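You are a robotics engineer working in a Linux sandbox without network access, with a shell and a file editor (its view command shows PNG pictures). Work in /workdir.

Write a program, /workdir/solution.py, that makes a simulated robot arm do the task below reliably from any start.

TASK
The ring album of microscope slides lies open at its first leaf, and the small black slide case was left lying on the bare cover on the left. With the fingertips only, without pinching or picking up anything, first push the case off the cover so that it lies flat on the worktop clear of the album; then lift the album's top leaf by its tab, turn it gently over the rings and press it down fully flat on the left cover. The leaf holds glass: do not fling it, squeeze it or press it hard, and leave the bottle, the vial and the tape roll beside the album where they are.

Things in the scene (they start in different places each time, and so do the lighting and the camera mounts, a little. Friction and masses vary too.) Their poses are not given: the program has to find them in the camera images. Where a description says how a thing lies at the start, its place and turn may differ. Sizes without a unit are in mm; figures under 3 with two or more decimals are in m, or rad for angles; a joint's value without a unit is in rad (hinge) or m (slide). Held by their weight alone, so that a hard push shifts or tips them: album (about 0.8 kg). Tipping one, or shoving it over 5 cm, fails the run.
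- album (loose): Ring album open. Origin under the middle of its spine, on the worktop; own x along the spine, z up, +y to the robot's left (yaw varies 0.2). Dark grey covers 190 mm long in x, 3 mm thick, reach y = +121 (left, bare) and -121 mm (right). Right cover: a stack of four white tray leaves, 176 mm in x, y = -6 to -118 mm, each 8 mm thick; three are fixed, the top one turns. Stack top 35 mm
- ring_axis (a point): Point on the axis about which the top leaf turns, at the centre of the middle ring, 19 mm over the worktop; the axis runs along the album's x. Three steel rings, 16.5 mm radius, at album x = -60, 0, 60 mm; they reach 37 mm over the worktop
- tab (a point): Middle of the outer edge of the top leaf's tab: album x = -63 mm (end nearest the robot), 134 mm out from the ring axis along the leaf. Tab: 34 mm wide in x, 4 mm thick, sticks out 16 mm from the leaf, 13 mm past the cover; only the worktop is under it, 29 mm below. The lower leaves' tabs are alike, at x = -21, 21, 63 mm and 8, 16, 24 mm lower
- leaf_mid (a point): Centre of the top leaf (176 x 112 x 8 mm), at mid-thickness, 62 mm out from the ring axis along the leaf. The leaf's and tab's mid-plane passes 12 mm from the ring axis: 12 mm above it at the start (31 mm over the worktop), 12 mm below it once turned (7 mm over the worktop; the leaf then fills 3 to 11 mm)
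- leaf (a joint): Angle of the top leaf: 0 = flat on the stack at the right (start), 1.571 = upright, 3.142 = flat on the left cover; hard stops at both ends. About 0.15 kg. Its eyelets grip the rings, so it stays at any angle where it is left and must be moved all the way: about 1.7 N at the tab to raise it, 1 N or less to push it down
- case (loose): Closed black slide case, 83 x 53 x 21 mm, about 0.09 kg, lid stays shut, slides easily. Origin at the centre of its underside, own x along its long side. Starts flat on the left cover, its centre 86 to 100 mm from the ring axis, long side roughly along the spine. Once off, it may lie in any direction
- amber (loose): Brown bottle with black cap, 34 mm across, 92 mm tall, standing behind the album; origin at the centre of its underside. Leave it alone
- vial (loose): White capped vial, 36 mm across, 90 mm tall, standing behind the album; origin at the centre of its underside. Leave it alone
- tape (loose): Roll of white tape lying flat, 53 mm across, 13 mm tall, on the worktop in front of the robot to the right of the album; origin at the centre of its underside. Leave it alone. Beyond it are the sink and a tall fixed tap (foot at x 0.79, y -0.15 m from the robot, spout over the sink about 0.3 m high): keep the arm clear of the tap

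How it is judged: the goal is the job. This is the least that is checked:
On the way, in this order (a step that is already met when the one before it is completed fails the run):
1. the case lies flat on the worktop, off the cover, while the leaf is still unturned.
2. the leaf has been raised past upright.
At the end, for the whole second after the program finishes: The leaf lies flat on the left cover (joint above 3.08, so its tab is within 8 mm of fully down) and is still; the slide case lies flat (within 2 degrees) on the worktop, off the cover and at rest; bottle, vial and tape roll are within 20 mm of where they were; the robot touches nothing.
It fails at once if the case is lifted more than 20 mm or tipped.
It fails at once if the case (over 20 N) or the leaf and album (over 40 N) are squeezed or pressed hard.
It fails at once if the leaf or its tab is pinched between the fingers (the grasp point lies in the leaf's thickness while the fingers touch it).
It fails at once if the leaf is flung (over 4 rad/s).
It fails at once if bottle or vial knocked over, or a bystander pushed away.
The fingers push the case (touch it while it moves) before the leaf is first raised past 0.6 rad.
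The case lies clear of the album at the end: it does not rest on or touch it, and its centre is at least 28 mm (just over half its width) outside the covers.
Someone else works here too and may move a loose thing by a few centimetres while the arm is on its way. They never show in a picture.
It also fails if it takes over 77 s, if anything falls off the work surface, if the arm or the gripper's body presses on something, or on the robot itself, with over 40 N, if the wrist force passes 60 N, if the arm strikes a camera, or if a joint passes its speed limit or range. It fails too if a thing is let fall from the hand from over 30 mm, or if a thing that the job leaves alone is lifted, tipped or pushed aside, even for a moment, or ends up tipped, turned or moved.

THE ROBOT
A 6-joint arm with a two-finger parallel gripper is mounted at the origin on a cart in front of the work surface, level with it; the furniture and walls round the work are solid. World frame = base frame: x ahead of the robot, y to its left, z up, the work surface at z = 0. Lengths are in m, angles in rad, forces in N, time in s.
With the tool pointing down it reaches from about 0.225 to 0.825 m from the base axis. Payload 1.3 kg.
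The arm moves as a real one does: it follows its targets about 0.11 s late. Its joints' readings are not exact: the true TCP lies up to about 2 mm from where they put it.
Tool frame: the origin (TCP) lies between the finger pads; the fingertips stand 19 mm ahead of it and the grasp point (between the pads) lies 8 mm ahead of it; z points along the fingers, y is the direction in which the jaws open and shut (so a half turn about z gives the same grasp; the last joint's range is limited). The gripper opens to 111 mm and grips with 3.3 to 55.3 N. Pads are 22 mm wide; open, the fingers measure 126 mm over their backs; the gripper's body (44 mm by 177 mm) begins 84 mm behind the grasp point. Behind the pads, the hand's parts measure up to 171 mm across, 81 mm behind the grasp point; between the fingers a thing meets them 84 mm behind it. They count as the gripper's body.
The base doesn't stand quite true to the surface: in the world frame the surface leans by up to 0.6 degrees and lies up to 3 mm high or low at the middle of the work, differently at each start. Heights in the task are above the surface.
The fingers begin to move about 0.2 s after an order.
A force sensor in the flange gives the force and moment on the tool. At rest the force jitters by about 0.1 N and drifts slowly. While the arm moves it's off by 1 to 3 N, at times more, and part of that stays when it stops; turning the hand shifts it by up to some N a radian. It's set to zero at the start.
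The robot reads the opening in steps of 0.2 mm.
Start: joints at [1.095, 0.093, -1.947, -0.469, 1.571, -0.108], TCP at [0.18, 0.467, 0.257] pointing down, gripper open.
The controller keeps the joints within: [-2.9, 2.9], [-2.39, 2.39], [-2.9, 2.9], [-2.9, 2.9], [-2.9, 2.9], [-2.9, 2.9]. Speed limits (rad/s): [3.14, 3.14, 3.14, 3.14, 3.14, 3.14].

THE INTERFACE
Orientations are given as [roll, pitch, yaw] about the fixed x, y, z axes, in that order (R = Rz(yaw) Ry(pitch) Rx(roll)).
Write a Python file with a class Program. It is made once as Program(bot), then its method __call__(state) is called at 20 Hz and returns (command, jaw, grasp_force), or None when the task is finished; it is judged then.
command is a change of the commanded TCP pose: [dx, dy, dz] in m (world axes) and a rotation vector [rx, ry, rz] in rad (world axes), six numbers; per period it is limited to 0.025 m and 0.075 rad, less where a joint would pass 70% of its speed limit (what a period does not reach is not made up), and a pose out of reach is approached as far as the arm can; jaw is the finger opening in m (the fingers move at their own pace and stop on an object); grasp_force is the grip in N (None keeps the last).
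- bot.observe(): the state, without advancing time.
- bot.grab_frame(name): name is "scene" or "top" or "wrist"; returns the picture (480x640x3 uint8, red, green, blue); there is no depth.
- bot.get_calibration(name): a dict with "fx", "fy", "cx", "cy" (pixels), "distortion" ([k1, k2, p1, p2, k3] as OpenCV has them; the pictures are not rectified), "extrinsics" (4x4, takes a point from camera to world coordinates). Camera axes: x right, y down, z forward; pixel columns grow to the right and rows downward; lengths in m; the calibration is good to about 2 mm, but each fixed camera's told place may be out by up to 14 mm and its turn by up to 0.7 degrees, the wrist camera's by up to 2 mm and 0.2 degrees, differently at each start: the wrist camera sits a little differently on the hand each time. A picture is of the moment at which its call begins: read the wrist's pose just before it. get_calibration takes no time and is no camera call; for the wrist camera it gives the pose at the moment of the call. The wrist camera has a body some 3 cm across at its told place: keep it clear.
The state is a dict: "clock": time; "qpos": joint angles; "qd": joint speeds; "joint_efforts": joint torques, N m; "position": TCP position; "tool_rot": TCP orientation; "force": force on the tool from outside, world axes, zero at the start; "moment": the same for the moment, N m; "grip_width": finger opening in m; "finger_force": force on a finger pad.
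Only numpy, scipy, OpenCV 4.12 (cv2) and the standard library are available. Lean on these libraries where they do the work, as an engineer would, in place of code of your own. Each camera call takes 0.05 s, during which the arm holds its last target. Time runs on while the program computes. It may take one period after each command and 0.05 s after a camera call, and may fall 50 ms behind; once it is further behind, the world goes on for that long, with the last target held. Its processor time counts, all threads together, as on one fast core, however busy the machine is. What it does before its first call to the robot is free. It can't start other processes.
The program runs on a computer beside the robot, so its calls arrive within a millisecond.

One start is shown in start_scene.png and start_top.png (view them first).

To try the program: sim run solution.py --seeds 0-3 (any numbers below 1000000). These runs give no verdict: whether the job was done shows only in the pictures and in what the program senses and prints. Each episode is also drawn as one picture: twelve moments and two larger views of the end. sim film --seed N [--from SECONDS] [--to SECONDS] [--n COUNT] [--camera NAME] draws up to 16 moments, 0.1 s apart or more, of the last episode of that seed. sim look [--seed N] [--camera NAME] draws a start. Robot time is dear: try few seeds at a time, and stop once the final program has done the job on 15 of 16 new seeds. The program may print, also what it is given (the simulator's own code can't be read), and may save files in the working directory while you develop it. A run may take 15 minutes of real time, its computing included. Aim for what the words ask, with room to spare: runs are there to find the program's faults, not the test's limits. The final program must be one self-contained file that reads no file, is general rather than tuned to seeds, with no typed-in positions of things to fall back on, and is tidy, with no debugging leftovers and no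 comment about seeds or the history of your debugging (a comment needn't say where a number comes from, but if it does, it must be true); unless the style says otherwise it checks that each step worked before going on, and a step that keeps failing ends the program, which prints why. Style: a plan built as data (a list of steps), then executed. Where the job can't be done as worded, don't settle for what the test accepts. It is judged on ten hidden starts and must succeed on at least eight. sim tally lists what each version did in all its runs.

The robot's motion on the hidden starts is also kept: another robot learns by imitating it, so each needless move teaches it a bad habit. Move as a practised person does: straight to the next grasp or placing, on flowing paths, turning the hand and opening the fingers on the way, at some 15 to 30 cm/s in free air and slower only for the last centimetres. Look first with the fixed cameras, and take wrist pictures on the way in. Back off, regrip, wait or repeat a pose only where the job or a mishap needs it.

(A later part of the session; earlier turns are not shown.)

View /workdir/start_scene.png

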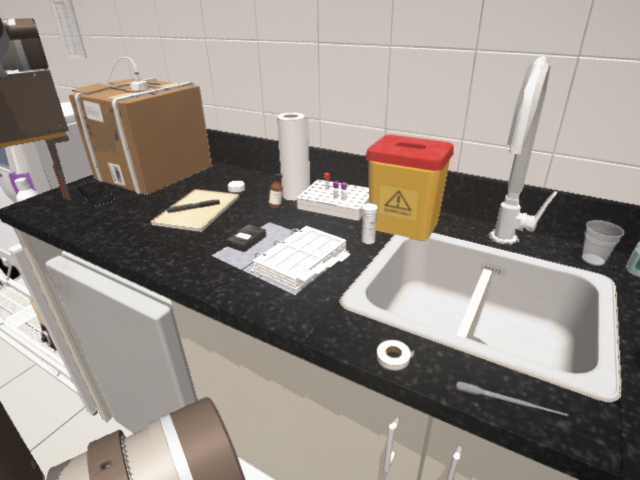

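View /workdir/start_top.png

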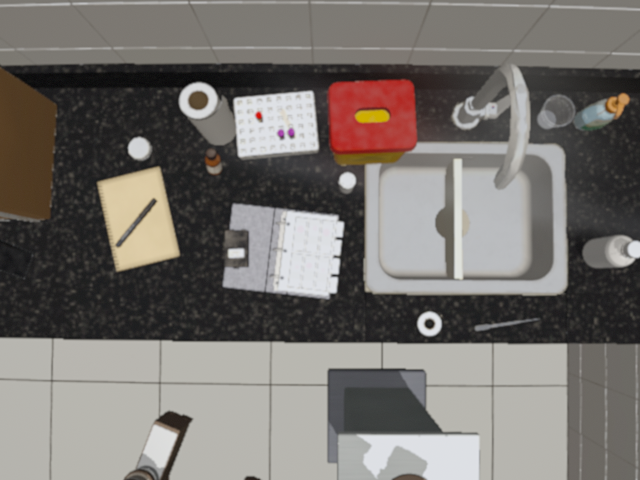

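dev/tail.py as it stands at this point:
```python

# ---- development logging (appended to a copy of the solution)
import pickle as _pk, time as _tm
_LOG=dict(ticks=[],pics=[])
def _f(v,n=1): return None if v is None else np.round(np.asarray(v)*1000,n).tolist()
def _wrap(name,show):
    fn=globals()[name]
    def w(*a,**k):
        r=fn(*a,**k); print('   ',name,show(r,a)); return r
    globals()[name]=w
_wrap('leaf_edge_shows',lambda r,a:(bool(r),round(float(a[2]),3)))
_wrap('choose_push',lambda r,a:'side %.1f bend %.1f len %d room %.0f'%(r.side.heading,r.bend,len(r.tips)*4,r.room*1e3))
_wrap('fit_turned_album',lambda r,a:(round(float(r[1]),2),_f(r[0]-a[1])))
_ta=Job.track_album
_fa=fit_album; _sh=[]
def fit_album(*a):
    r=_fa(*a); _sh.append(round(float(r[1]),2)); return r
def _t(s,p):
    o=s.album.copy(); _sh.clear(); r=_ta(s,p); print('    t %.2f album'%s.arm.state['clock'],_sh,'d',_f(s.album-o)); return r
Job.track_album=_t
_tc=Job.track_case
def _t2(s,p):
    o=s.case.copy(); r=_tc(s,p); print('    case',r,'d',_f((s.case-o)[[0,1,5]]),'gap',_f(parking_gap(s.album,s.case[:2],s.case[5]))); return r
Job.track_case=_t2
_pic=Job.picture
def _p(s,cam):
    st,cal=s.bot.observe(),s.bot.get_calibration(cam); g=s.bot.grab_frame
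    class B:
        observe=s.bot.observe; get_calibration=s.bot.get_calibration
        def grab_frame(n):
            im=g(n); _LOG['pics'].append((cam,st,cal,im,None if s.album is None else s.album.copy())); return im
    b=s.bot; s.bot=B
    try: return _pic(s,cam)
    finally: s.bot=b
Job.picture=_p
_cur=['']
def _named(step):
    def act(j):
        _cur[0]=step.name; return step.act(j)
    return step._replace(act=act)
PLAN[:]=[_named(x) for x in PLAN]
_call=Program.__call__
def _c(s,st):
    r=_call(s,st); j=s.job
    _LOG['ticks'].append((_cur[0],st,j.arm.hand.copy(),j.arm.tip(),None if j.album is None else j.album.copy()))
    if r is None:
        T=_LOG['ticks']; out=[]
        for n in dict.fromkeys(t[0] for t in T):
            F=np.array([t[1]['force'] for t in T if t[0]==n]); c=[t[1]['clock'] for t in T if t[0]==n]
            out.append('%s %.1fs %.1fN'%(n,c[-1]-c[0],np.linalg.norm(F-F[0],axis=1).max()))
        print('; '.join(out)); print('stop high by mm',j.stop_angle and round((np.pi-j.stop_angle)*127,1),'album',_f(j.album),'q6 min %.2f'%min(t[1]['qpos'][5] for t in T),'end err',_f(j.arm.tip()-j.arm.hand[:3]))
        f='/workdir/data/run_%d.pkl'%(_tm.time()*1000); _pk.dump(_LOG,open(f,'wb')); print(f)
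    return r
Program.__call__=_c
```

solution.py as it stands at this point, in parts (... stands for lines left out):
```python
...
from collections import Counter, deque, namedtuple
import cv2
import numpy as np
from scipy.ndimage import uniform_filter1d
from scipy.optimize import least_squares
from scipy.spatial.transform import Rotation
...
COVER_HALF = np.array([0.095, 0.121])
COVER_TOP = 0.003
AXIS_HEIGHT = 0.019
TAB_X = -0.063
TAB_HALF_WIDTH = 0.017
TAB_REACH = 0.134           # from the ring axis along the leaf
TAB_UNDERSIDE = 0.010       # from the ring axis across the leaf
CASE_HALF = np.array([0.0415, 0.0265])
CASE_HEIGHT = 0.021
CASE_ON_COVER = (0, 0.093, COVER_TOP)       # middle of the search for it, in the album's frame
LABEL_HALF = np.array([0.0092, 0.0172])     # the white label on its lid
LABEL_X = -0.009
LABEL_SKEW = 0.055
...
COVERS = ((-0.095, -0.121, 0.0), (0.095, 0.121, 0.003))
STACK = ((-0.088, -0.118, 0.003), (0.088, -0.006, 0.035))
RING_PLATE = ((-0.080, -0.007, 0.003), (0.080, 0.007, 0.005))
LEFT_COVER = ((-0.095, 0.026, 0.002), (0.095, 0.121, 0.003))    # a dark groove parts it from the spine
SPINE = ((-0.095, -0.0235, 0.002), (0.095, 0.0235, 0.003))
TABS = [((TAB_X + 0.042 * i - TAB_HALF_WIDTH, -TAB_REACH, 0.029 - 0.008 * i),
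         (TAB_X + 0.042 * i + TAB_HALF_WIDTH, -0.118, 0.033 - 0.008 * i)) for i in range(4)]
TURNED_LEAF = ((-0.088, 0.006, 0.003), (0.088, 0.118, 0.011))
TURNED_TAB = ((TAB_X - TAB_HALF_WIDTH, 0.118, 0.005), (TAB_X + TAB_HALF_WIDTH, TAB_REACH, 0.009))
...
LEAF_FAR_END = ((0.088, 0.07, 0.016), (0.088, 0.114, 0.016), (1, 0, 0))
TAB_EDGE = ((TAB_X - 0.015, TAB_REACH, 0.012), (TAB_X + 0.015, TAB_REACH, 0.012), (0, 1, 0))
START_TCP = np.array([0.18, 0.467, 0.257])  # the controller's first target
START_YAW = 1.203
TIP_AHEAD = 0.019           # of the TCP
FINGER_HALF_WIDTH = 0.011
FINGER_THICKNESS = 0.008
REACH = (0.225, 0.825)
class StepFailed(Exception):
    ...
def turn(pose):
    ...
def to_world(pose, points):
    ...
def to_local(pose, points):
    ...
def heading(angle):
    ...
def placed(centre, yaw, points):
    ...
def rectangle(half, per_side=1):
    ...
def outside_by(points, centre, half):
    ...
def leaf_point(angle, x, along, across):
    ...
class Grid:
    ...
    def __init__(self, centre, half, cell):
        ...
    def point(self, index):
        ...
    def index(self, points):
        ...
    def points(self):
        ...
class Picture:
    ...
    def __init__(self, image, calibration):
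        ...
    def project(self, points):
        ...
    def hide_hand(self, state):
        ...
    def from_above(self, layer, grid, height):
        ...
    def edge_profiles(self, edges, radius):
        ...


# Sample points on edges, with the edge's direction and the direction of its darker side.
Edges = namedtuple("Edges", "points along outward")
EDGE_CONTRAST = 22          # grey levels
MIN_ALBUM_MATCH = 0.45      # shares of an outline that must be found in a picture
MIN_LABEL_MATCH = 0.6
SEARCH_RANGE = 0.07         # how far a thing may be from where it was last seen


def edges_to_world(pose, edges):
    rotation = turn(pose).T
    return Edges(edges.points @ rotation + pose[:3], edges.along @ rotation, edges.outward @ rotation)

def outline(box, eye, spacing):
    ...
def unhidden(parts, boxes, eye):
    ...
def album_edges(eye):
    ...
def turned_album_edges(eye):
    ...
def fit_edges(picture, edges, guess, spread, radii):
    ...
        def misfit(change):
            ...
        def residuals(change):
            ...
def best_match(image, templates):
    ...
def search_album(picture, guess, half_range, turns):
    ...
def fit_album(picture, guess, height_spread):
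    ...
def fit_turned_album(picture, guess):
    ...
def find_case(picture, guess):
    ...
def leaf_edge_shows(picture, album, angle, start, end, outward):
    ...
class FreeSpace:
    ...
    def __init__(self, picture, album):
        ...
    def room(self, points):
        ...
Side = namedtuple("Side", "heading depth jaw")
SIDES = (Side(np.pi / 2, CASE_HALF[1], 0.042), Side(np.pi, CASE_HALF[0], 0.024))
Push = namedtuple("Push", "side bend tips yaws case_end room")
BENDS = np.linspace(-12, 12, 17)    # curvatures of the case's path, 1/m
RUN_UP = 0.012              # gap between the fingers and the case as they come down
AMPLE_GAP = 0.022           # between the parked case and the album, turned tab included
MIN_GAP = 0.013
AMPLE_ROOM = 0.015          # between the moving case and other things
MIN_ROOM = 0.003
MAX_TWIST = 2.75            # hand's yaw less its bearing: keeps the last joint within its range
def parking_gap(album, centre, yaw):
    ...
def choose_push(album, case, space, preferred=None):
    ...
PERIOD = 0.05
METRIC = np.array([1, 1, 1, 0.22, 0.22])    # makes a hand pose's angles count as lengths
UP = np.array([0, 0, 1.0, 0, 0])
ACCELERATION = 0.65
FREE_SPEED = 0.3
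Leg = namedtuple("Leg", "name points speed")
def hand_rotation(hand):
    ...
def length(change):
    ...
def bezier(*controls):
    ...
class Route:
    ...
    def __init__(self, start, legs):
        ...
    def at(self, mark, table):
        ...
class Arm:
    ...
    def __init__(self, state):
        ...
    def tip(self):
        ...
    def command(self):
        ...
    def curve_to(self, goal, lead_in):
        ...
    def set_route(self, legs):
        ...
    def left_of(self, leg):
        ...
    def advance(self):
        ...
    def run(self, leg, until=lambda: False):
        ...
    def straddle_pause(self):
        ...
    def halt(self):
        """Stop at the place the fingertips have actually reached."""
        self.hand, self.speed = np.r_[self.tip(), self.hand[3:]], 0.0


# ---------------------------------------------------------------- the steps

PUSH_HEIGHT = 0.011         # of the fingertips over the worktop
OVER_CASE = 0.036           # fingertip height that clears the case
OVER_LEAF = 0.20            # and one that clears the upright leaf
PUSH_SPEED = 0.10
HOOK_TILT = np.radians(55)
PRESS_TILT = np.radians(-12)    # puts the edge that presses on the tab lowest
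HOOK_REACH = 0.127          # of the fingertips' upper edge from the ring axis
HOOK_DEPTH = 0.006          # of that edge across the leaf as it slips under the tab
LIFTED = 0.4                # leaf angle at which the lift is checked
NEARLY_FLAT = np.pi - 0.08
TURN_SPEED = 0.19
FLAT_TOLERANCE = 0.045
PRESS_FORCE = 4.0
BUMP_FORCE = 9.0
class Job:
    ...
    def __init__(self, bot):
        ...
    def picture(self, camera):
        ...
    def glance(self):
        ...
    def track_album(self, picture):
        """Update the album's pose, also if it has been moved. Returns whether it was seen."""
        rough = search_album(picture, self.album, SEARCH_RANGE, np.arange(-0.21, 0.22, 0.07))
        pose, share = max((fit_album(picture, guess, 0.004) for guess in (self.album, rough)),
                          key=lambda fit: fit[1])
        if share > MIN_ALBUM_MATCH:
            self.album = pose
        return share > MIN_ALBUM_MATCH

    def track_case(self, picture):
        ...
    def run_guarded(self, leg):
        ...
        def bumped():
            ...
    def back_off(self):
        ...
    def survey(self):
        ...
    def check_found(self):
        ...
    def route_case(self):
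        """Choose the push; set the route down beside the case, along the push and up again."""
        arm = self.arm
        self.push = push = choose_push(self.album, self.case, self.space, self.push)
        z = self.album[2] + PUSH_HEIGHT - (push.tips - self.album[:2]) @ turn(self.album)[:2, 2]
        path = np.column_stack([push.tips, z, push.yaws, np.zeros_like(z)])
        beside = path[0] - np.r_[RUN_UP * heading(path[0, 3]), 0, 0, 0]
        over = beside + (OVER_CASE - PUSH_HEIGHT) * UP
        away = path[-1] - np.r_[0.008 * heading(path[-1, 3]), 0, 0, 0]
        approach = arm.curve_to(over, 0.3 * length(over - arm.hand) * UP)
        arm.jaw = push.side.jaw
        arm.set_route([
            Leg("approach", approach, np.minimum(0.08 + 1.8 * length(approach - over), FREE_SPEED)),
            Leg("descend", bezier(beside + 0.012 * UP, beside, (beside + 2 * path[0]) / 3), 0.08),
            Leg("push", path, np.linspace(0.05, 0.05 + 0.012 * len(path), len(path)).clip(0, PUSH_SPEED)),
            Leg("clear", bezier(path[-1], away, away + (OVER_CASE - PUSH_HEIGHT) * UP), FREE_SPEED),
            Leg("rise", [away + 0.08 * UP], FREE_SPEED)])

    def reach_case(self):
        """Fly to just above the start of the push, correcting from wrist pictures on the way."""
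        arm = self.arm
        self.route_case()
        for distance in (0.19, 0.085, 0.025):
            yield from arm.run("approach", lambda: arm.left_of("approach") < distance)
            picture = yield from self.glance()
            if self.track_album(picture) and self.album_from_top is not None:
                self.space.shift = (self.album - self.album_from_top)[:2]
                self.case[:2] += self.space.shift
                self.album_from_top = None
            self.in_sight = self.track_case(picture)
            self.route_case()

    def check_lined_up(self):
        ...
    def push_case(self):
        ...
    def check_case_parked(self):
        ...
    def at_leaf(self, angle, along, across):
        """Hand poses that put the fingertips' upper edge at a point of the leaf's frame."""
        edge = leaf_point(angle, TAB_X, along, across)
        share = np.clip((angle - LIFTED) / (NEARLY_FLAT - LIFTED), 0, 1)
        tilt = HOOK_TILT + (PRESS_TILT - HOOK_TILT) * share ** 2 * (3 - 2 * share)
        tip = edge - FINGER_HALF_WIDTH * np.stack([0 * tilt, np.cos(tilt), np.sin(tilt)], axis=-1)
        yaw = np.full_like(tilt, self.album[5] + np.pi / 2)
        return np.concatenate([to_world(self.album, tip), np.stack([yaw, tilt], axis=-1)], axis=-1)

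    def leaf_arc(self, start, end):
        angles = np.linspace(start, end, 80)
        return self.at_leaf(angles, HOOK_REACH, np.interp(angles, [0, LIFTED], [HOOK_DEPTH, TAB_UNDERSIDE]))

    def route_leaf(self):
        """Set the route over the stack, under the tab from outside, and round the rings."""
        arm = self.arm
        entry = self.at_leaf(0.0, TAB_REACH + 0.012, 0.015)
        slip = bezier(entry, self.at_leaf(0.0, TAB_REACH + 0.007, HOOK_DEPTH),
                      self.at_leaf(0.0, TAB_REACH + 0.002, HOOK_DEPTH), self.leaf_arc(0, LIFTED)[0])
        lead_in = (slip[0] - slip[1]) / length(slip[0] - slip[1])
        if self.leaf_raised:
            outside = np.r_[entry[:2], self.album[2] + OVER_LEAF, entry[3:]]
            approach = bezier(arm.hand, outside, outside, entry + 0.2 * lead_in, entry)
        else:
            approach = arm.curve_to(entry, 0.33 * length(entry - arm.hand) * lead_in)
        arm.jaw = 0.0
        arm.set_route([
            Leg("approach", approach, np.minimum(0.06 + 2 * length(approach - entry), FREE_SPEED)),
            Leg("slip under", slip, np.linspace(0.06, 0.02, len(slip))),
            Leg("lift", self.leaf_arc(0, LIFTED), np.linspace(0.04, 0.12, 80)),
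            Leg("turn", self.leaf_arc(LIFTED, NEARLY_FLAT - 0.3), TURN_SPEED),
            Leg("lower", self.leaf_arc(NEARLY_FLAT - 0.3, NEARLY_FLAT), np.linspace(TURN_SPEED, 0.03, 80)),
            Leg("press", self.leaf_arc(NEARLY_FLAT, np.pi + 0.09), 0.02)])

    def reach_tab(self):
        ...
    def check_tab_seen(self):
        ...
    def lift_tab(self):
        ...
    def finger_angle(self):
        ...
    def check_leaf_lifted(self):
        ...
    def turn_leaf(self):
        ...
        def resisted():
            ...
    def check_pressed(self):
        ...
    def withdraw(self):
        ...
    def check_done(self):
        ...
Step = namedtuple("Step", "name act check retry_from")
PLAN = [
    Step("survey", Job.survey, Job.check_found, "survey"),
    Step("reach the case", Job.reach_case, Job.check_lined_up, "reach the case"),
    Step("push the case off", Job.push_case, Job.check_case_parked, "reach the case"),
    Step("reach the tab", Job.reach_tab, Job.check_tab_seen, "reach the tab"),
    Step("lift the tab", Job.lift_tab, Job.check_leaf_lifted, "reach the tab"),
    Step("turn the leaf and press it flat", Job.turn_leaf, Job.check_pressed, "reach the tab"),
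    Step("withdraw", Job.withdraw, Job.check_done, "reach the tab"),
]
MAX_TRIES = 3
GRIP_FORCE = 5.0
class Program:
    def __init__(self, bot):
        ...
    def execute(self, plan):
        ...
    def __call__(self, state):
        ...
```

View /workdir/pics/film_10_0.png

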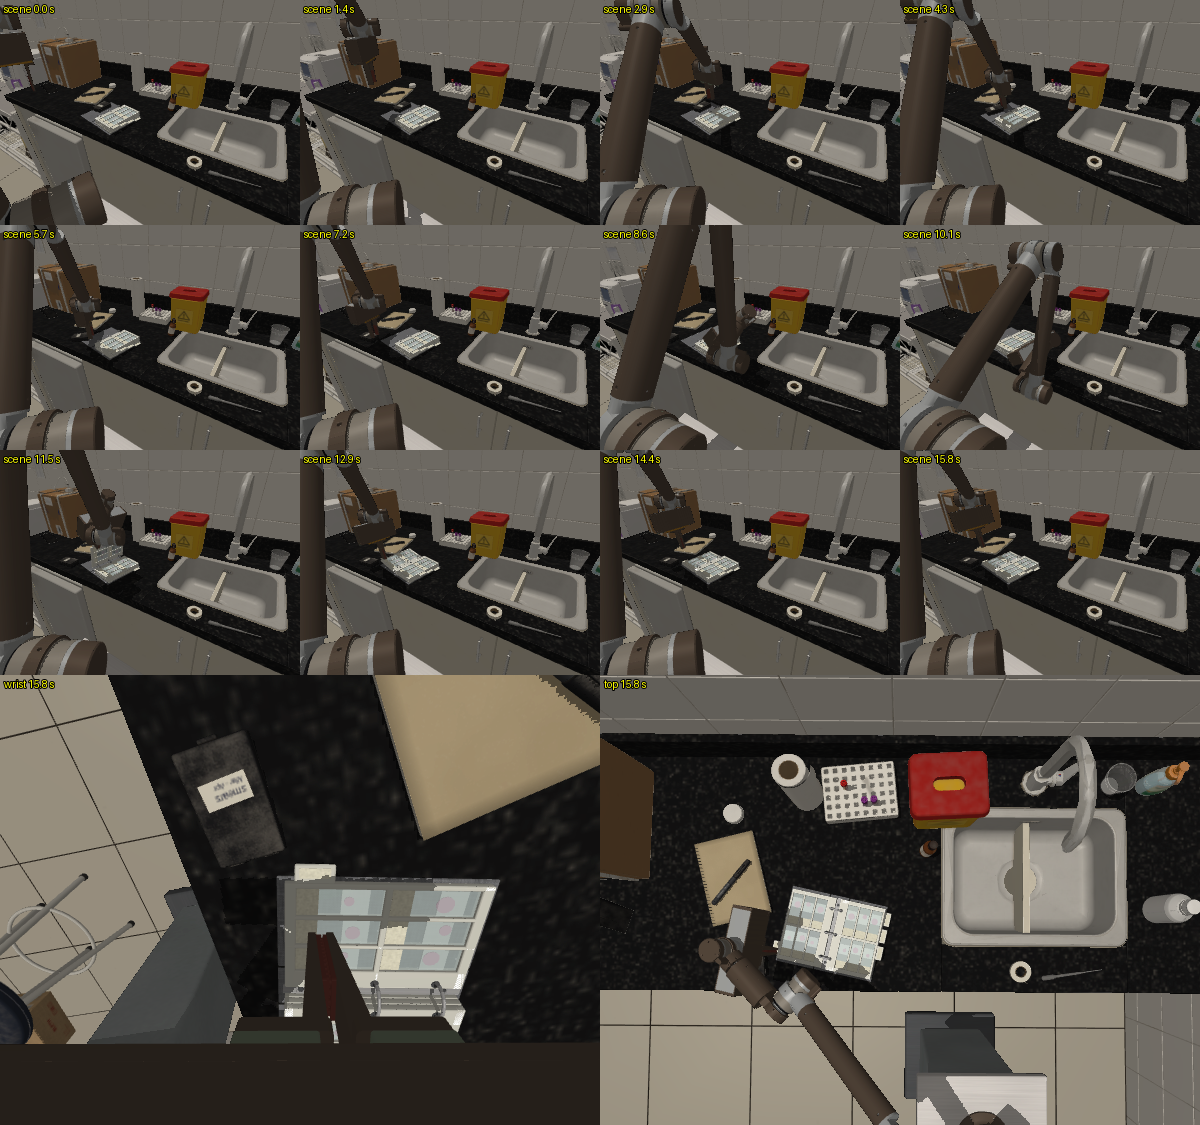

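```bash
cd /workdir; cat > dev/kin.py <<'E'
import sys,pickle,glob,numpy as np
sys.path.insert(0,'.')
from solution import *
np.set_printoptions(precision=3,suppress=True,linewidth=200)
S=[t[1] for f in sorted(glob.glob('data/run_*'))[-3:] for t in pickle.load(open(f,'rb'))['ticks'][::6]]
R=lambda a,q:Rotation.from_euler(a,q).as_matrix()
def fk(q,p,sg):
    h,a2,a3,d4,d5,d6,ox=p
    A=R('z',q[0]); s=A@[ox,0,h]; B=A@R('y',q[1]); e=s+B@[0,0,a2]; C=B@R('y',-q[2]); w0=e+C@[0,0,a3]
    w1=w0+A@[0,d4,0]; D=C@R('y',q[3]); w2=w1+D@[0,0,d5]; E=D@R('z',sg*q[4]); z=E@[0,-sg,0]*-1
    return e,w0,w1,w2,w2+d6*z,z
for sg in (1,-1):
  for flip in (1,-1):
    def res(p):
        o=[]
        for s in S:
            *_,w2,t,z=fk(s['qpos'],p,sg); zz=R('xyz',s['tool_rot'])[:,2]
            o+=list(t-s['position'])+list(.1*(flip*z-zz))
        return o
    r=least_squares(res,[.15,.35,.35,.05,.08,.25,0]); print(sg,flip,r.x,np.abs(r.fun).max())
    if np.abs(r.fun).max()<.004: P,SG,FL=r.x,sg,flip
for x,y in ((.44,.23),(.44,.39),(.58,.23),(.58,.39),(.5,.3)):
  for yaw in (-.28,-.1,.12):
    j=Job.__new__(Job); j.album=np.array([x,y,0,0,0,yaw]); h=j.at_leaf(0.,HOOK_REACH,HOOK_DEPTH); Rm=hand_rotation(h).as_matrix(); tcp=h[:3]-.019*Rm[:,2]
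    r=least_squares(lambda q:np.r_[fk(q,P,SG)[4]-tcp,FL*fk(q,P,SG)[5]-Rm[:,2]],[-.19,.47,-2.29,-1.06,2.39]); e,w0,w1,w2,*_=fk(r.x,P,SG)
    print(x,y,yaw,r.x,'w1',w1,'w2',w2)
E
python3 dev/kin.py; sim film --seed 25 --from 5.5 --to 8 --n 4
```

```text
1 1 [ 0.206  0.411  0.337  0.054  0.158 -0.205  0.   ] 0.19999998228515456
1 -1 [ 0.206  0.411  0.337  0.054  0.158 -0.205  0.   ] 4.0245584642661925e-16
-1 1 [-0.111  0.354  0.253  0.069  0.217  0.124  0.022] 0.19999998228515456
-1 -1 [-0.111  0.354  0.253  0.069  0.217  0.124  0.022] 0.16325872896336846
0.44 0.23 -0.28 [-0.374  0.99  -2.814 -2.1    2.524] w1 [0.146 0.    0.165] w2 [ 0.292 -0.057  0.144]
0.44 0.23 -0.1 [-0.376  0.635 -2.627 -1.319  2.479] w1 [ 0.209 -0.025  0.202] w2 [ 0.346 -0.079  0.144]
0.44 0.23 0.12 [-0.344  0.541 -2.369 -0.771  2.393] w1 [ 0.29  -0.047  0.23 ] w2 [ 0.415 -0.092  0.144]
0.44 0.39 -0.28 [ 0.165  1.312 -2.567 -2.859  2.403] w1 [0.159 0.081 0.062] w2 [0.292 0.103 0.144]
0.44 0.39 -0.1 [ 0.079  1.078 -2.571 -2.328  2.508] w1 [0.193 0.069 0.105] w2 [0.346 0.081 0.144]
0.44 0.39 0.12 [ 0.034  0.773 -2.446 -1.528  2.526] w1 [0.258 0.063 0.164] w2 [0.415 0.068 0.144]
0.58 0.23 -0.28 [-0.255  0.86  -2.391 -1.717  2.53 ] w1 [ 0.279 -0.017  0.139] w2 [ 0.432 -0.057  0.144]
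0.58 0.23 -0.1 [-0.27   0.726 -2.228 -1.147  2.51 ] w1 [ 0.338 -0.038  0.182] w2 [ 0.486 -0.079  0.144]
0.58 0.23 0.12 [-0.26   0.706 -1.961 -0.61   2.435] w1 [ 0.42  -0.056  0.218] w2 [ 0.555 -0.092  0.144]
0.58 0.39 -0.28 [ 0.113  1.077 -2.242 -2.249  2.429] w1 [0.294 0.087 0.068] w2 [0.432 0.103 0.144]
0.58 0.39 -0.1 [ 0.056  0.943 -2.19  -1.781  2.514] w1 [0.332 0.072 0.11 ] w2 [0.486 0.081 0.144]
0.58 0.39 0.12 [ 0.026  0.816 -2.021 -1.133  2.524] w1 [0.399 0.064 0.165] w2 [0.555 0.068 0.144]
0.5 0.3 -0.28 [-0.116  1.075 -2.585 -2.318  2.512] w1 [0.199 0.031 0.108] w2 [0.352 0.013 0.144]
0.5 0.3 -0.1 [-0.154  0.807 -2.489 -1.649  2.529] w1 [0.25  0.015 0.157] w2 [ 0.406 -0.009  0.144]
0.5 0.3 0.12 [-0.159  0.657 -2.261 -0.972  2.477] w1 [0.33  0.001 0.202] w2 [ 0.475 -0.022  0.144]
picture: /workdir/pics/part_1_25.png
```

```bash
cd /workdir; cat > dev/ed.py <<'E'
s=open('/workdir/solution.py').read()
def rep(a,b):
    global s
    assert s.count(a)==1,(s.count(a),a)
    s=s.replace(a,b)
def between(a,b,new):
    global s
    i=s.index(a); j=s.index(b,i); s=s[:i]+new+s[j:]
def save(): open('/workdir/solution.py','w').write(s)
E
cat dev/ed.py - > dev/e1.py <<'E'
between("        tip = edge - FINGER_HALF_WIDTH","    def leaf_arc",'''        yaw = np.full_like(tilt, max(self.album[5] + np.pi / 2, MIN_HOOK_YAW))
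        sideways = np.concatenate([np.cos(tilt)[..., None] * heading(yaw), np.sin(tilt)[..., None]], axis=-1)
        tip = to_world(self.album, edge) - FINGER_HALF_WIDTH * sideways
        return np.concatenate([tip, np.stack([yaw, tilt], axis=-1)], axis=-1)

''')
rep("HOOK_REACH =","MIN_HOOK_YAW = 1.52         # with less, the wrist sinks towards the worktop and the arm folds up\nHOOK_REACH =")
rep("PUSH_HEIGHT = 0.011         # of the fingertips over the worktop","PUSH_HEIGHT = (0.013, 0.010)    # of the fingertips over the worktop, at the push's start and end")
between("        z = self.album[2] + PUSH_HEIGHT","    def reach_case",'''        worktop = self.album[2] - (push.tips - self.album[:2]) @ turn(self.album)[:2, 2]
        z = worktop + np.linspace(*PUSH_HEIGHT, len(worktop))
        path = np.column_stack([push.tips, z, push.yaws, np.zeros_like(z)])
        beside = path[0] - np.r_[RUN_UP * heading(path[0, 3]), 0, 0, 0]
        away = path[-1] - np.r_[0.008 * heading(path[-1, 3]), 0, 0, 0]
        over = beside + (OVER_CASE - PUSH_HEIGHT[0]) * UP
        approach = arm.curve_to(over, 0.3 * length(over - arm.hand) * UP)
        pace = PUSH_SPEED * np.hypot(1, METRIC[3] * push.bend)
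        arm.jaw = push.side.jaw
        arm.set_route([
            Leg("approach", approach, np.minimum(0.08 + 1.8 * length(approach - over), FREE_SPEED)),
            Leg("descend", bezier(beside + 0.012 * UP, beside, (beside + 2 * path[0]) / 3), 0.07),
            Leg("push", path, np.minimum(0.06 + 0.02 * np.arange(len(path)), pace)),
            Leg("clear", bezier(path[-1], away, away + (OVER_CASE - PUSH_HEIGHT[1]) * UP), FREE_SPEED),
            Leg("rise", [away + 0.08 * UP], FREE_SPEED)])

    def place_top_view(self):
        """Find the top camera's error from where it and the wrist camera see the album."""
        if np.linalg.norm((self.album - self.album_from_top)[:2]) > USUAL_TOP_ERROR:
            picture = self.picture("top")       # the album may have been moved since the survey
            rough = search_album(picture, self.album_from_top, SEARCH_RANGE, SEARCH_TURNS)
            pose, share = fit_album(picture, rough, 1e-4)
            if share > MIN_ALBUM_MATCH / 2:     # the arm hides part of it by now
                self.album_from_top = pose
        self.space.shift = (self.album - self.album_from_top)[:2]
        self.case[:2] += self.space.shift
        self.album_from_top = None

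''')
between("                self.space.shift = (self.album - self.album_from_top)[:2]\n                self.case","            self.in_sight = self.track_case","                self.place_top_view()\n")
rep("SEARCH_RANGE, np.arange(-0.21, 0.22, 0.07))","SEARCH_RANGE, SEARCH_TURNS)")
rep("SEARCH_RANGE = 0.07 ","SEARCH_TURNS = np.arange(-0.21, 0.22, 0.07)\nUSUAL_TOP_ERROR = 0.018\nSEARCH_RANGE = 0.07 ")
rep('''np.linspace(0.04, 0.12, 80)),
            Leg("turn", self.leaf_arc(LIFTED, NEARLY_FLAT - 0.3), TURN_SPEED),''','''np.linspace(0.04, 0.18, 80).clip(0, 0.11)),
            Leg("turn", self.leaf_arc(LIFTED, NEARLY_FLAT - 0.3), np.linspace(0.1, 0.4, 80).clip(0.11, TURN_SPEED)),''')
save()
E
python3 dev/e1.py; sed -i 's/^_ta=Job.track_album/_pt=Job.place_top_view\ndef _p3(s):\n    _sh.clear(); _pt(s); print("    top shift",_f(s.space.shift),_sh)\nJob.place_top_view=_p3\n&/' dev/tail.py; sed -i "s/^_wrap('choose_push'.*/_wrap('choose_push',lambda r,a:'side %.1f bend %.1f len %d room %.0f'%(r.side.heading,r.bend,len(r.tips)*4,r.room*1e3))/" dev/tail.py; cat solution.py dev/tail.py > dev/run.py; sim run dev/run.py --seeds 100-105
```

```text
seed 100: ran (9.92 s, 0.07 s of it while the program computed)
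  peaks (forces smoothed over 0.04 s; joint_speed as a share of its limit): {'wrist_N': 5.03, 'joint_speed': 0.35}
  printed:
        choose_push side 1.6 bend 0.0 len 88 room 29
        t 1.47 album [0.34, 0.77] d [4.7, 17.9, 1.7, 0.2, -1.0, 5.8]
        top shift [4.6, 18.1] [0.59]
        case True d [-2.3, 0.3, -1.6] gap -53.8
        choose_push side 1.6 bend 0.0 len 88 room 29
        t 1.87 album [0.58, 0.59] d [0.0, 0.3, 4.6, -0.4, -0.3, -10.1]
        case False d [0.0, 0.0, 0.0] gap -53.9
        choose_push side 1.6 bend 0.0 len 88 room 29
        t 2.22 album [0.8, 0.8] d [-1.4, 1.0, -7.3, -0.5, 0.4, 1.1]
        case True d [1.7, 1.2, -3.7] gap -53.2
        choose_push side 1.6 bend 0.0 len 88 room 30
        case False d [0.0, 0.0, 0.0] gap 23.5
    'push the case off' failed: the case is not to be seen
        choose_push side 1.6 bend 0.0 len 8 room 45
        t 4.62 album [1.0, 1.0] d [-1.0, -0.9, 0.5, -0.1, 0.1, 1.0]
        case True d [-7.1, 2.4, 5.0] gap 22.1
        choose_push side 1.6 bend 0.0 len 8 room 42
        t 4.62 album [0.99, 0.99] d [-0.1, 0.0, -0.2, -0.1, 0.1, -0.4]
        case True d [-0.1, -0.0, 0.1] gap 22.0
        choose_push side 1.6 bend 0.0 len 8 room 42
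        t 5.07 album [1.0, 1.0] d [-0.0, -0.2, -0.9, -0.2, 0.1, 0.4]
        case True d [-0.5, -0.3, 1.2] gap 21.6
        choose_push side 1.6 bend 0.0 len 8 room 42
        case False d [0.0, 0.0, 0.0] gap 23.6
    'push the case off' failed: the case is not to be seen
        choose_push side 1.6 bend 0.0 len 8 room 39
        t 6.62 album [1.0, 1.0] d [0.2, -0.0, 1.3, 0.0, 0.0, -0.8]
        case True d [0.3, -2.7, 3.5] gap 22.2
        choose_push side 1.6 bend 0.0 len 8 room 42
        t 6.62 album [1.0, 1.0] d [-0.1, -0.1, -0.3, -0.0, 0.1, 0.6]
        case True d [-0.1, -0.1, -0.9] gap 22.2
        choose_push side 1.6 bend 0.0 len 8 room 42
        t 7.07 album [1.0, 1.0] d [-0.0, -0.1, -1.3, -0.1, 0.1, 0.3]
        case True d [-0.3, -0.1, 0.7] gap 22.0
        choose_push side 1.6 bend 0.0 len 8 room 42
        case False d [0.0, 0.0, 0.0] gap 24.1
    'push the case off' failed: the case is not to be seen
    Giving up: 'push the case off' failed 3 times.
    reach the case 7.0s 8.2N; push the case off 6.4s 3.8N
    stop high by mm None album [534.4, 273.4, -1.9, -1.2, -0.3, -189.7] q6 min -1.13 end err [-0.2, -3.4, -2.7]
    /workdir/data/run_1799216108550.pkl
seed 101: ran (12.15 s)
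  peaks (forces smoothed over 0.04 s; joint_speed as a share of its limit): {'wrist_N': 7.34, 'joint_speed': 0.37}
  printed:
        choose_push side 1.6 bend 0.0 len 84 room 35
        t 0.95 album [0.9, 0.9] d [-4.3, 1.5, -3.0, -1.2, 0.6, -2.3]
        top shift [-4.3, 1.5] []
        case True d [0.6, 1.6, 70.5] gap -47.7
        choose_push side 1.6 bend 0.0 len 84 room 38
        t 1.35 album [0.87, 0.87] d [0.2, 1.0, 0.3, -0.9, 0.3, -0.9]
        case True d [0.4, 0.5, -3.1] gap -48.2
        choose_push side 1.6 bend 0.0 len 84 room 37
        t 1.70 album [0.78, 0.78] d [0.5, 0.3, -0.3, -0.7, -0.0, 0.4]
        case True d [0.3, 0.2, 0.1] gap -48.3
        choose_push side 1.6 bend 0.0 len 84 room 37
        case True d [-2.3, -2.7, 2.8] gap 18.0
        t 4.70 album [0.92, 0.92] d [0.3, 1.1, -1.5, 0.9, -2.4, 1.0]
        t 5.15 album [0.89, 0.9] d [0.5, 1.8, -0.3, -2.4, -3.0, -0.8]
        leaf_edge_shows (True, 0.378)
        fit_turned_album (0.52, [-5.4, -0.8, 4.0, -0.2, -1.5, -89.5])
        leaf_edge_shows (True, 3.142)
        case True d [0.1, -0.1, -1.9] gap 11.4
    Done: the case is off the cover and the leaf is turned.
    reach the case 1.6s 4.2N; push the case off 1.8s 2.3N; reach the tab 1.6s 6.0N; lift the tab 1.6s 2.7N; turn the leaf and press it flat 3.2s 3.1N; withdraw 0.8s 8.8N
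    stop high by mm 2.7 album [462.7, 300.7, -0.9, -4.5, -6.1, -114.4] q6 min -1.91 end err [3.0, -4.7, -4.4]
    /workdir/data/run_1799216086252.pkl
seed 102: ran (12.64 s, 0.09 s of it while the program computed)
  peaks (forces smoothed over 0.04 s; joint_speed as a share of its limit): {'wrist_N': 8.65, 'joint_speed': 0.38}
  printed:
        choose_push side 1.6 bend 0.0 len 88 room 32
        t 1.34 album [0.09, 0.97] d [-16.3, -8.7, -3.5, -0.4, 0.5, -5.2]
        top shift [-16.5, -8.4] [0.65]
        case True d [0.9, -0.7, 5.6] gap -55.0
        choose_push side 1.6 bend 0.0 len 88 room 31
        t 1.74 album [0.99, 0.99] d [0.1, 0.8, 0.2, -0.2, 0.2, 0.0]
        case True d [-0.2, 0.8, 2.6] gap -55.0
        choose_push side 1.6 bend 0.0 len 88 room 31
        t 2.09 album [0.99, 0.99] d [0.1, 0.4, 0.3, -0.2, -0.0, 0.5]
        case True d [0.1, 0.3, -0.3] gap -55.1
        choose_push side 1.6 bend 0.0 len 88 room 31
        case True d [-3.9, 3.0, 6.8] gap 20.5
        t 5.14 album [0.81, 0.82] d [0.6, 1.8, -0.1, 5.3, 0.9, -1.3]
        t 5.59 album [0.82, 0.82] d [0.6, 1.2, 0.3, 1.0, 0.0, -0.9]
        leaf_edge_shows (True, 0.356)
        fit_turned_album (1.0, [-0.3, -0.1, -0.4, 0.4, 0.0, -54.3])
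        leaf_edge_shows (True, 3.142)
        case True d [0.2, -0.9, 2.4] gap 11.3
    Done: the case is off the cover and the leaf is turned.
    reach the case 2.0s 7.9N; push the case off 1.8s 2.6N; reach the tab 1.6s 5.3N; lift the tab 1.5s 3.4N; turn the leaf and press it flat 3.3s 9.0N; withdraw 0.8s 10.9N
    stop high by mm 2.4 album [502.7, 266.1, -3.3, 6.0, 1.6, -169.3] q6 min -1.96 end err [-0.4, -1.7, -4.8]
    /workdir/data/run_1799216083723.pkl
seed 103: ran (14.71 s, 0.06 s of it while the program computed)
  peaks (forces smoothed over 0.04 s; joint_speed as a share of its limit): {'wrist_N': 7.26, 'joint_speed': 0.43}
  printed:
        choose_push side 3.1 bend -10.5 len 188 room 24
        t 2.06 album [0.43, 0.92] d [-2.2, -22.8, -3.2, 1.2, -0.1, -10.1]
        top shift [-2.1, -22.5] [0.66]
        case True d [0.6, -0.2, -69.2] gap -59.9
        choose_push side 3.1 bend -10.5 len 180 room 30
        t 2.46 album [0.97, 0.97] d [-0.1, 1.0, 0.3, -0.3, -0.1, 0.6]
        case True d [-0.3, 1.1, -1.6] gap -59.8
        choose_push side 3.1 bend -10.5 len 180 room 30
        t 2.81 album [0.95, 0.95] d [-0.4, 0.4, 0.9, -0.0, -0.2, 1.1]
        case True d [0.1, 0.4, -0.0] gap -59.9
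        choose_push side 3.1 bend -10.5 len 180 room 30
        case True d [-2.1, -0.5, -26.2] gap 20.0
        t 7.26 album [0.89, 0.89] d [0.5, -1.6, -2.7, 0.7, 0.1, 0.0]
        t 7.71 album [0.87, 0.87] d [0.5, 1.7, -0.1, -1.9, -0.5, -0.8]
        leaf_edge_shows (True, 0.376)
        fit_turned_album (0.51, [-5.6, -3.7, 3.6, -0.1, -1.7, -70.8])
        leaf_edge_shows (True, 3.142)
        case True d [0.4, 0.2, -1.0] gap 18.7
    Done: the case is off the cover and the leaf is turned.
    reach the case 2.8s 6.1N; push the case off 3.2s 4.6N; reach the tab 1.6s 3.7N; lift the tab 1.5s 3.5N; turn the leaf and press it flat 3.2s 6.9N; withdraw 0.8s 8.6N
    stop high by mm 2.9 album [502.8, 359.5, -1.2, -0.4, -2.6, -17.4] q6 min -2.67 end err [0.5, -1.8, -4.2]
    /workdir/data/run_1799216093408.pkl
seed 104: ran (12.33 s, 0.08 s of it while the program computed)
  peaks (forces smoothed over 0.04 s; joint_speed as a share of its limit): {'wrist_N': 7.24, 'joint_speed': 0.41}
  printed:
        choose_push side 1.6 bend -1.5 len 84 room 30
        t 1.13 album [0.55, 0.85] d [11.8, -6.8, -1.0, -0.3, 1.1, -9.5]
        top shift [11.8, -6.8] []
        case True d [0.1, 0.7, -45.0] gap -50.4
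        choose_push side 1.6 bend -1.5 len 84 room 28
        t 1.53 album [0.86, 0.86] d [-0.8, 1.5, 1.5, -0.2, 0.7, 0.3]
        case True d [-0.7, 1.2, 2.3] gap -50.7
        choose_push side 1.6 bend -1.5 len 84 room 28
        t 1.88 album [0.82, 0.82] d [0.2, 0.4, 0.0, 0.0, 0.5, 0.7]
        case True d [-0.1, 0.4, -0.6] gap -50.8
        choose_push side 1.6 bend -1.5 len 84 room 28
        case True d [-5.3, -0.4, 5.9] gap 21.1
        t 4.88 album [0.93, 0.93] d [0.9, 1.0, -2.0, 4.7, 2.3, -0.4]
        t 5.33 album [0.87, 0.87] d [0.8, 1.2, -0.1, 0.5, 1.3, -1.7]
        leaf_edge_shows (True, 0.382)
        fit_turned_album (0.98, [3.2, 3.5, 2.0, 0.5, -0.6, -34.5])
        leaf_edge_shows (True, 3.142)
        case True d [26.6, 71.7, 508.8] gap 71.5
    Done: the case is off the cover and the leaf is turned.
    reach the case 1.8s 3.6N; push the case off 1.8s 3.2N; reach the tab 1.6s 4.2N; lift the tab 1.6s 3.5N; turn the leaf and press it flat 3.2s 7.1N; withdraw 0.8s 8.3N
    stop high by mm 3.6 album [504.2, 300.0, 0.5, 5.2, 5.3, -201.8] q6 min -1.83 end err [-1.0, -0.8, -4.6]
    /workdir/data/run_1799216110486.pkl
seed 105: ran (12.85 s)
  peaks (forces smoothed over 0.04 s; joint_speed as a share of its limit): {'wrist_N': 7.82, 'joint_speed': 0.37}
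  printed:
        choose_push side 1.6 bend -1.5 len 92 room 28
        t 1.40 album [0.0, 0.95] d [-13.6, -21.7, 1.6, -0.8, 0.5, 9.8]
        top shift [-13.5, -21.4] [0.69]
        case True d [-0.9, 0.1, 13.8] gap -58.0
        choose_push side 1.6 bend -1.5 len 92 room 28
        t 1.80 album [0.94, 0.94] d [-0.5, 0.4, 1.2, -0.8, 0.5, -1.6]
        case True d [-0.4, 0.4, -0.5] gap -57.9
        choose_push side 1.6 bend -1.5 len 92 room 28
        t 2.15 album [0.92, 0.92] d [-0.4, 1.0, -0.5, -0.4, 0.9, 0.3]
        case True d [-0.5, 0.5, -10.6] gap -58.4
        choose_push side 1.6 bend -1.5 len 92 room 28
        case True d [-2.5, 1.6, 8.7] gap 22.6
        t 5.25 album [0.92, 0.92] d [0.2, 0.3, -0.0, 4.3, 2.2, -0.9]
        t 5.70 album [0.88, 0.88] d [0.6, 1.8, -0.3, -1.0, 0.6, -0.9]
        leaf_edge_shows (True, 0.365)
        fit_turned_album (0.54, [-6.5, -4.1, 1.6, -0.3, -1.5, -57.0])
        leaf_edge_shows (True, 3.142)
        case True d [-0.4, 0.0, -3.0] gap 22.3
    Done: the case is off the cover and the leaf is turned.
    reach the case 2.1s 8.3N; push the case off 1.9s 1.9N; reach the tab 1.6s 8.4N; lift the tab 1.5s 3.0N; turn the leaf and press it flat 3.4s 9.9N; withdraw 0.8s 10.0N
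    stop high by mm 0.7 album [569.7, 252.8, 3.7, 1.0, 3.2, -106.7] q6 min -1.93 end err [-1.1, -1.5, -5.2]
    /workdir/data/run_1799216129677.pkl
seed 100 drawn, picture: /workdir/pics/film_16_100.png
seed 101 drawn, picture: /workdir/pics/film_16_101.png
seed 102 drawn, picture: /workdir/pics/film_16_102.png
seed 103 drawn, picture: /workdir/pics/film_16_103.png
seed 104 drawn, picture: /workdir/pics/film_16_104.png
seed 105 drawn, picture: /workdir/pics/film_16_105.png
6 run
```

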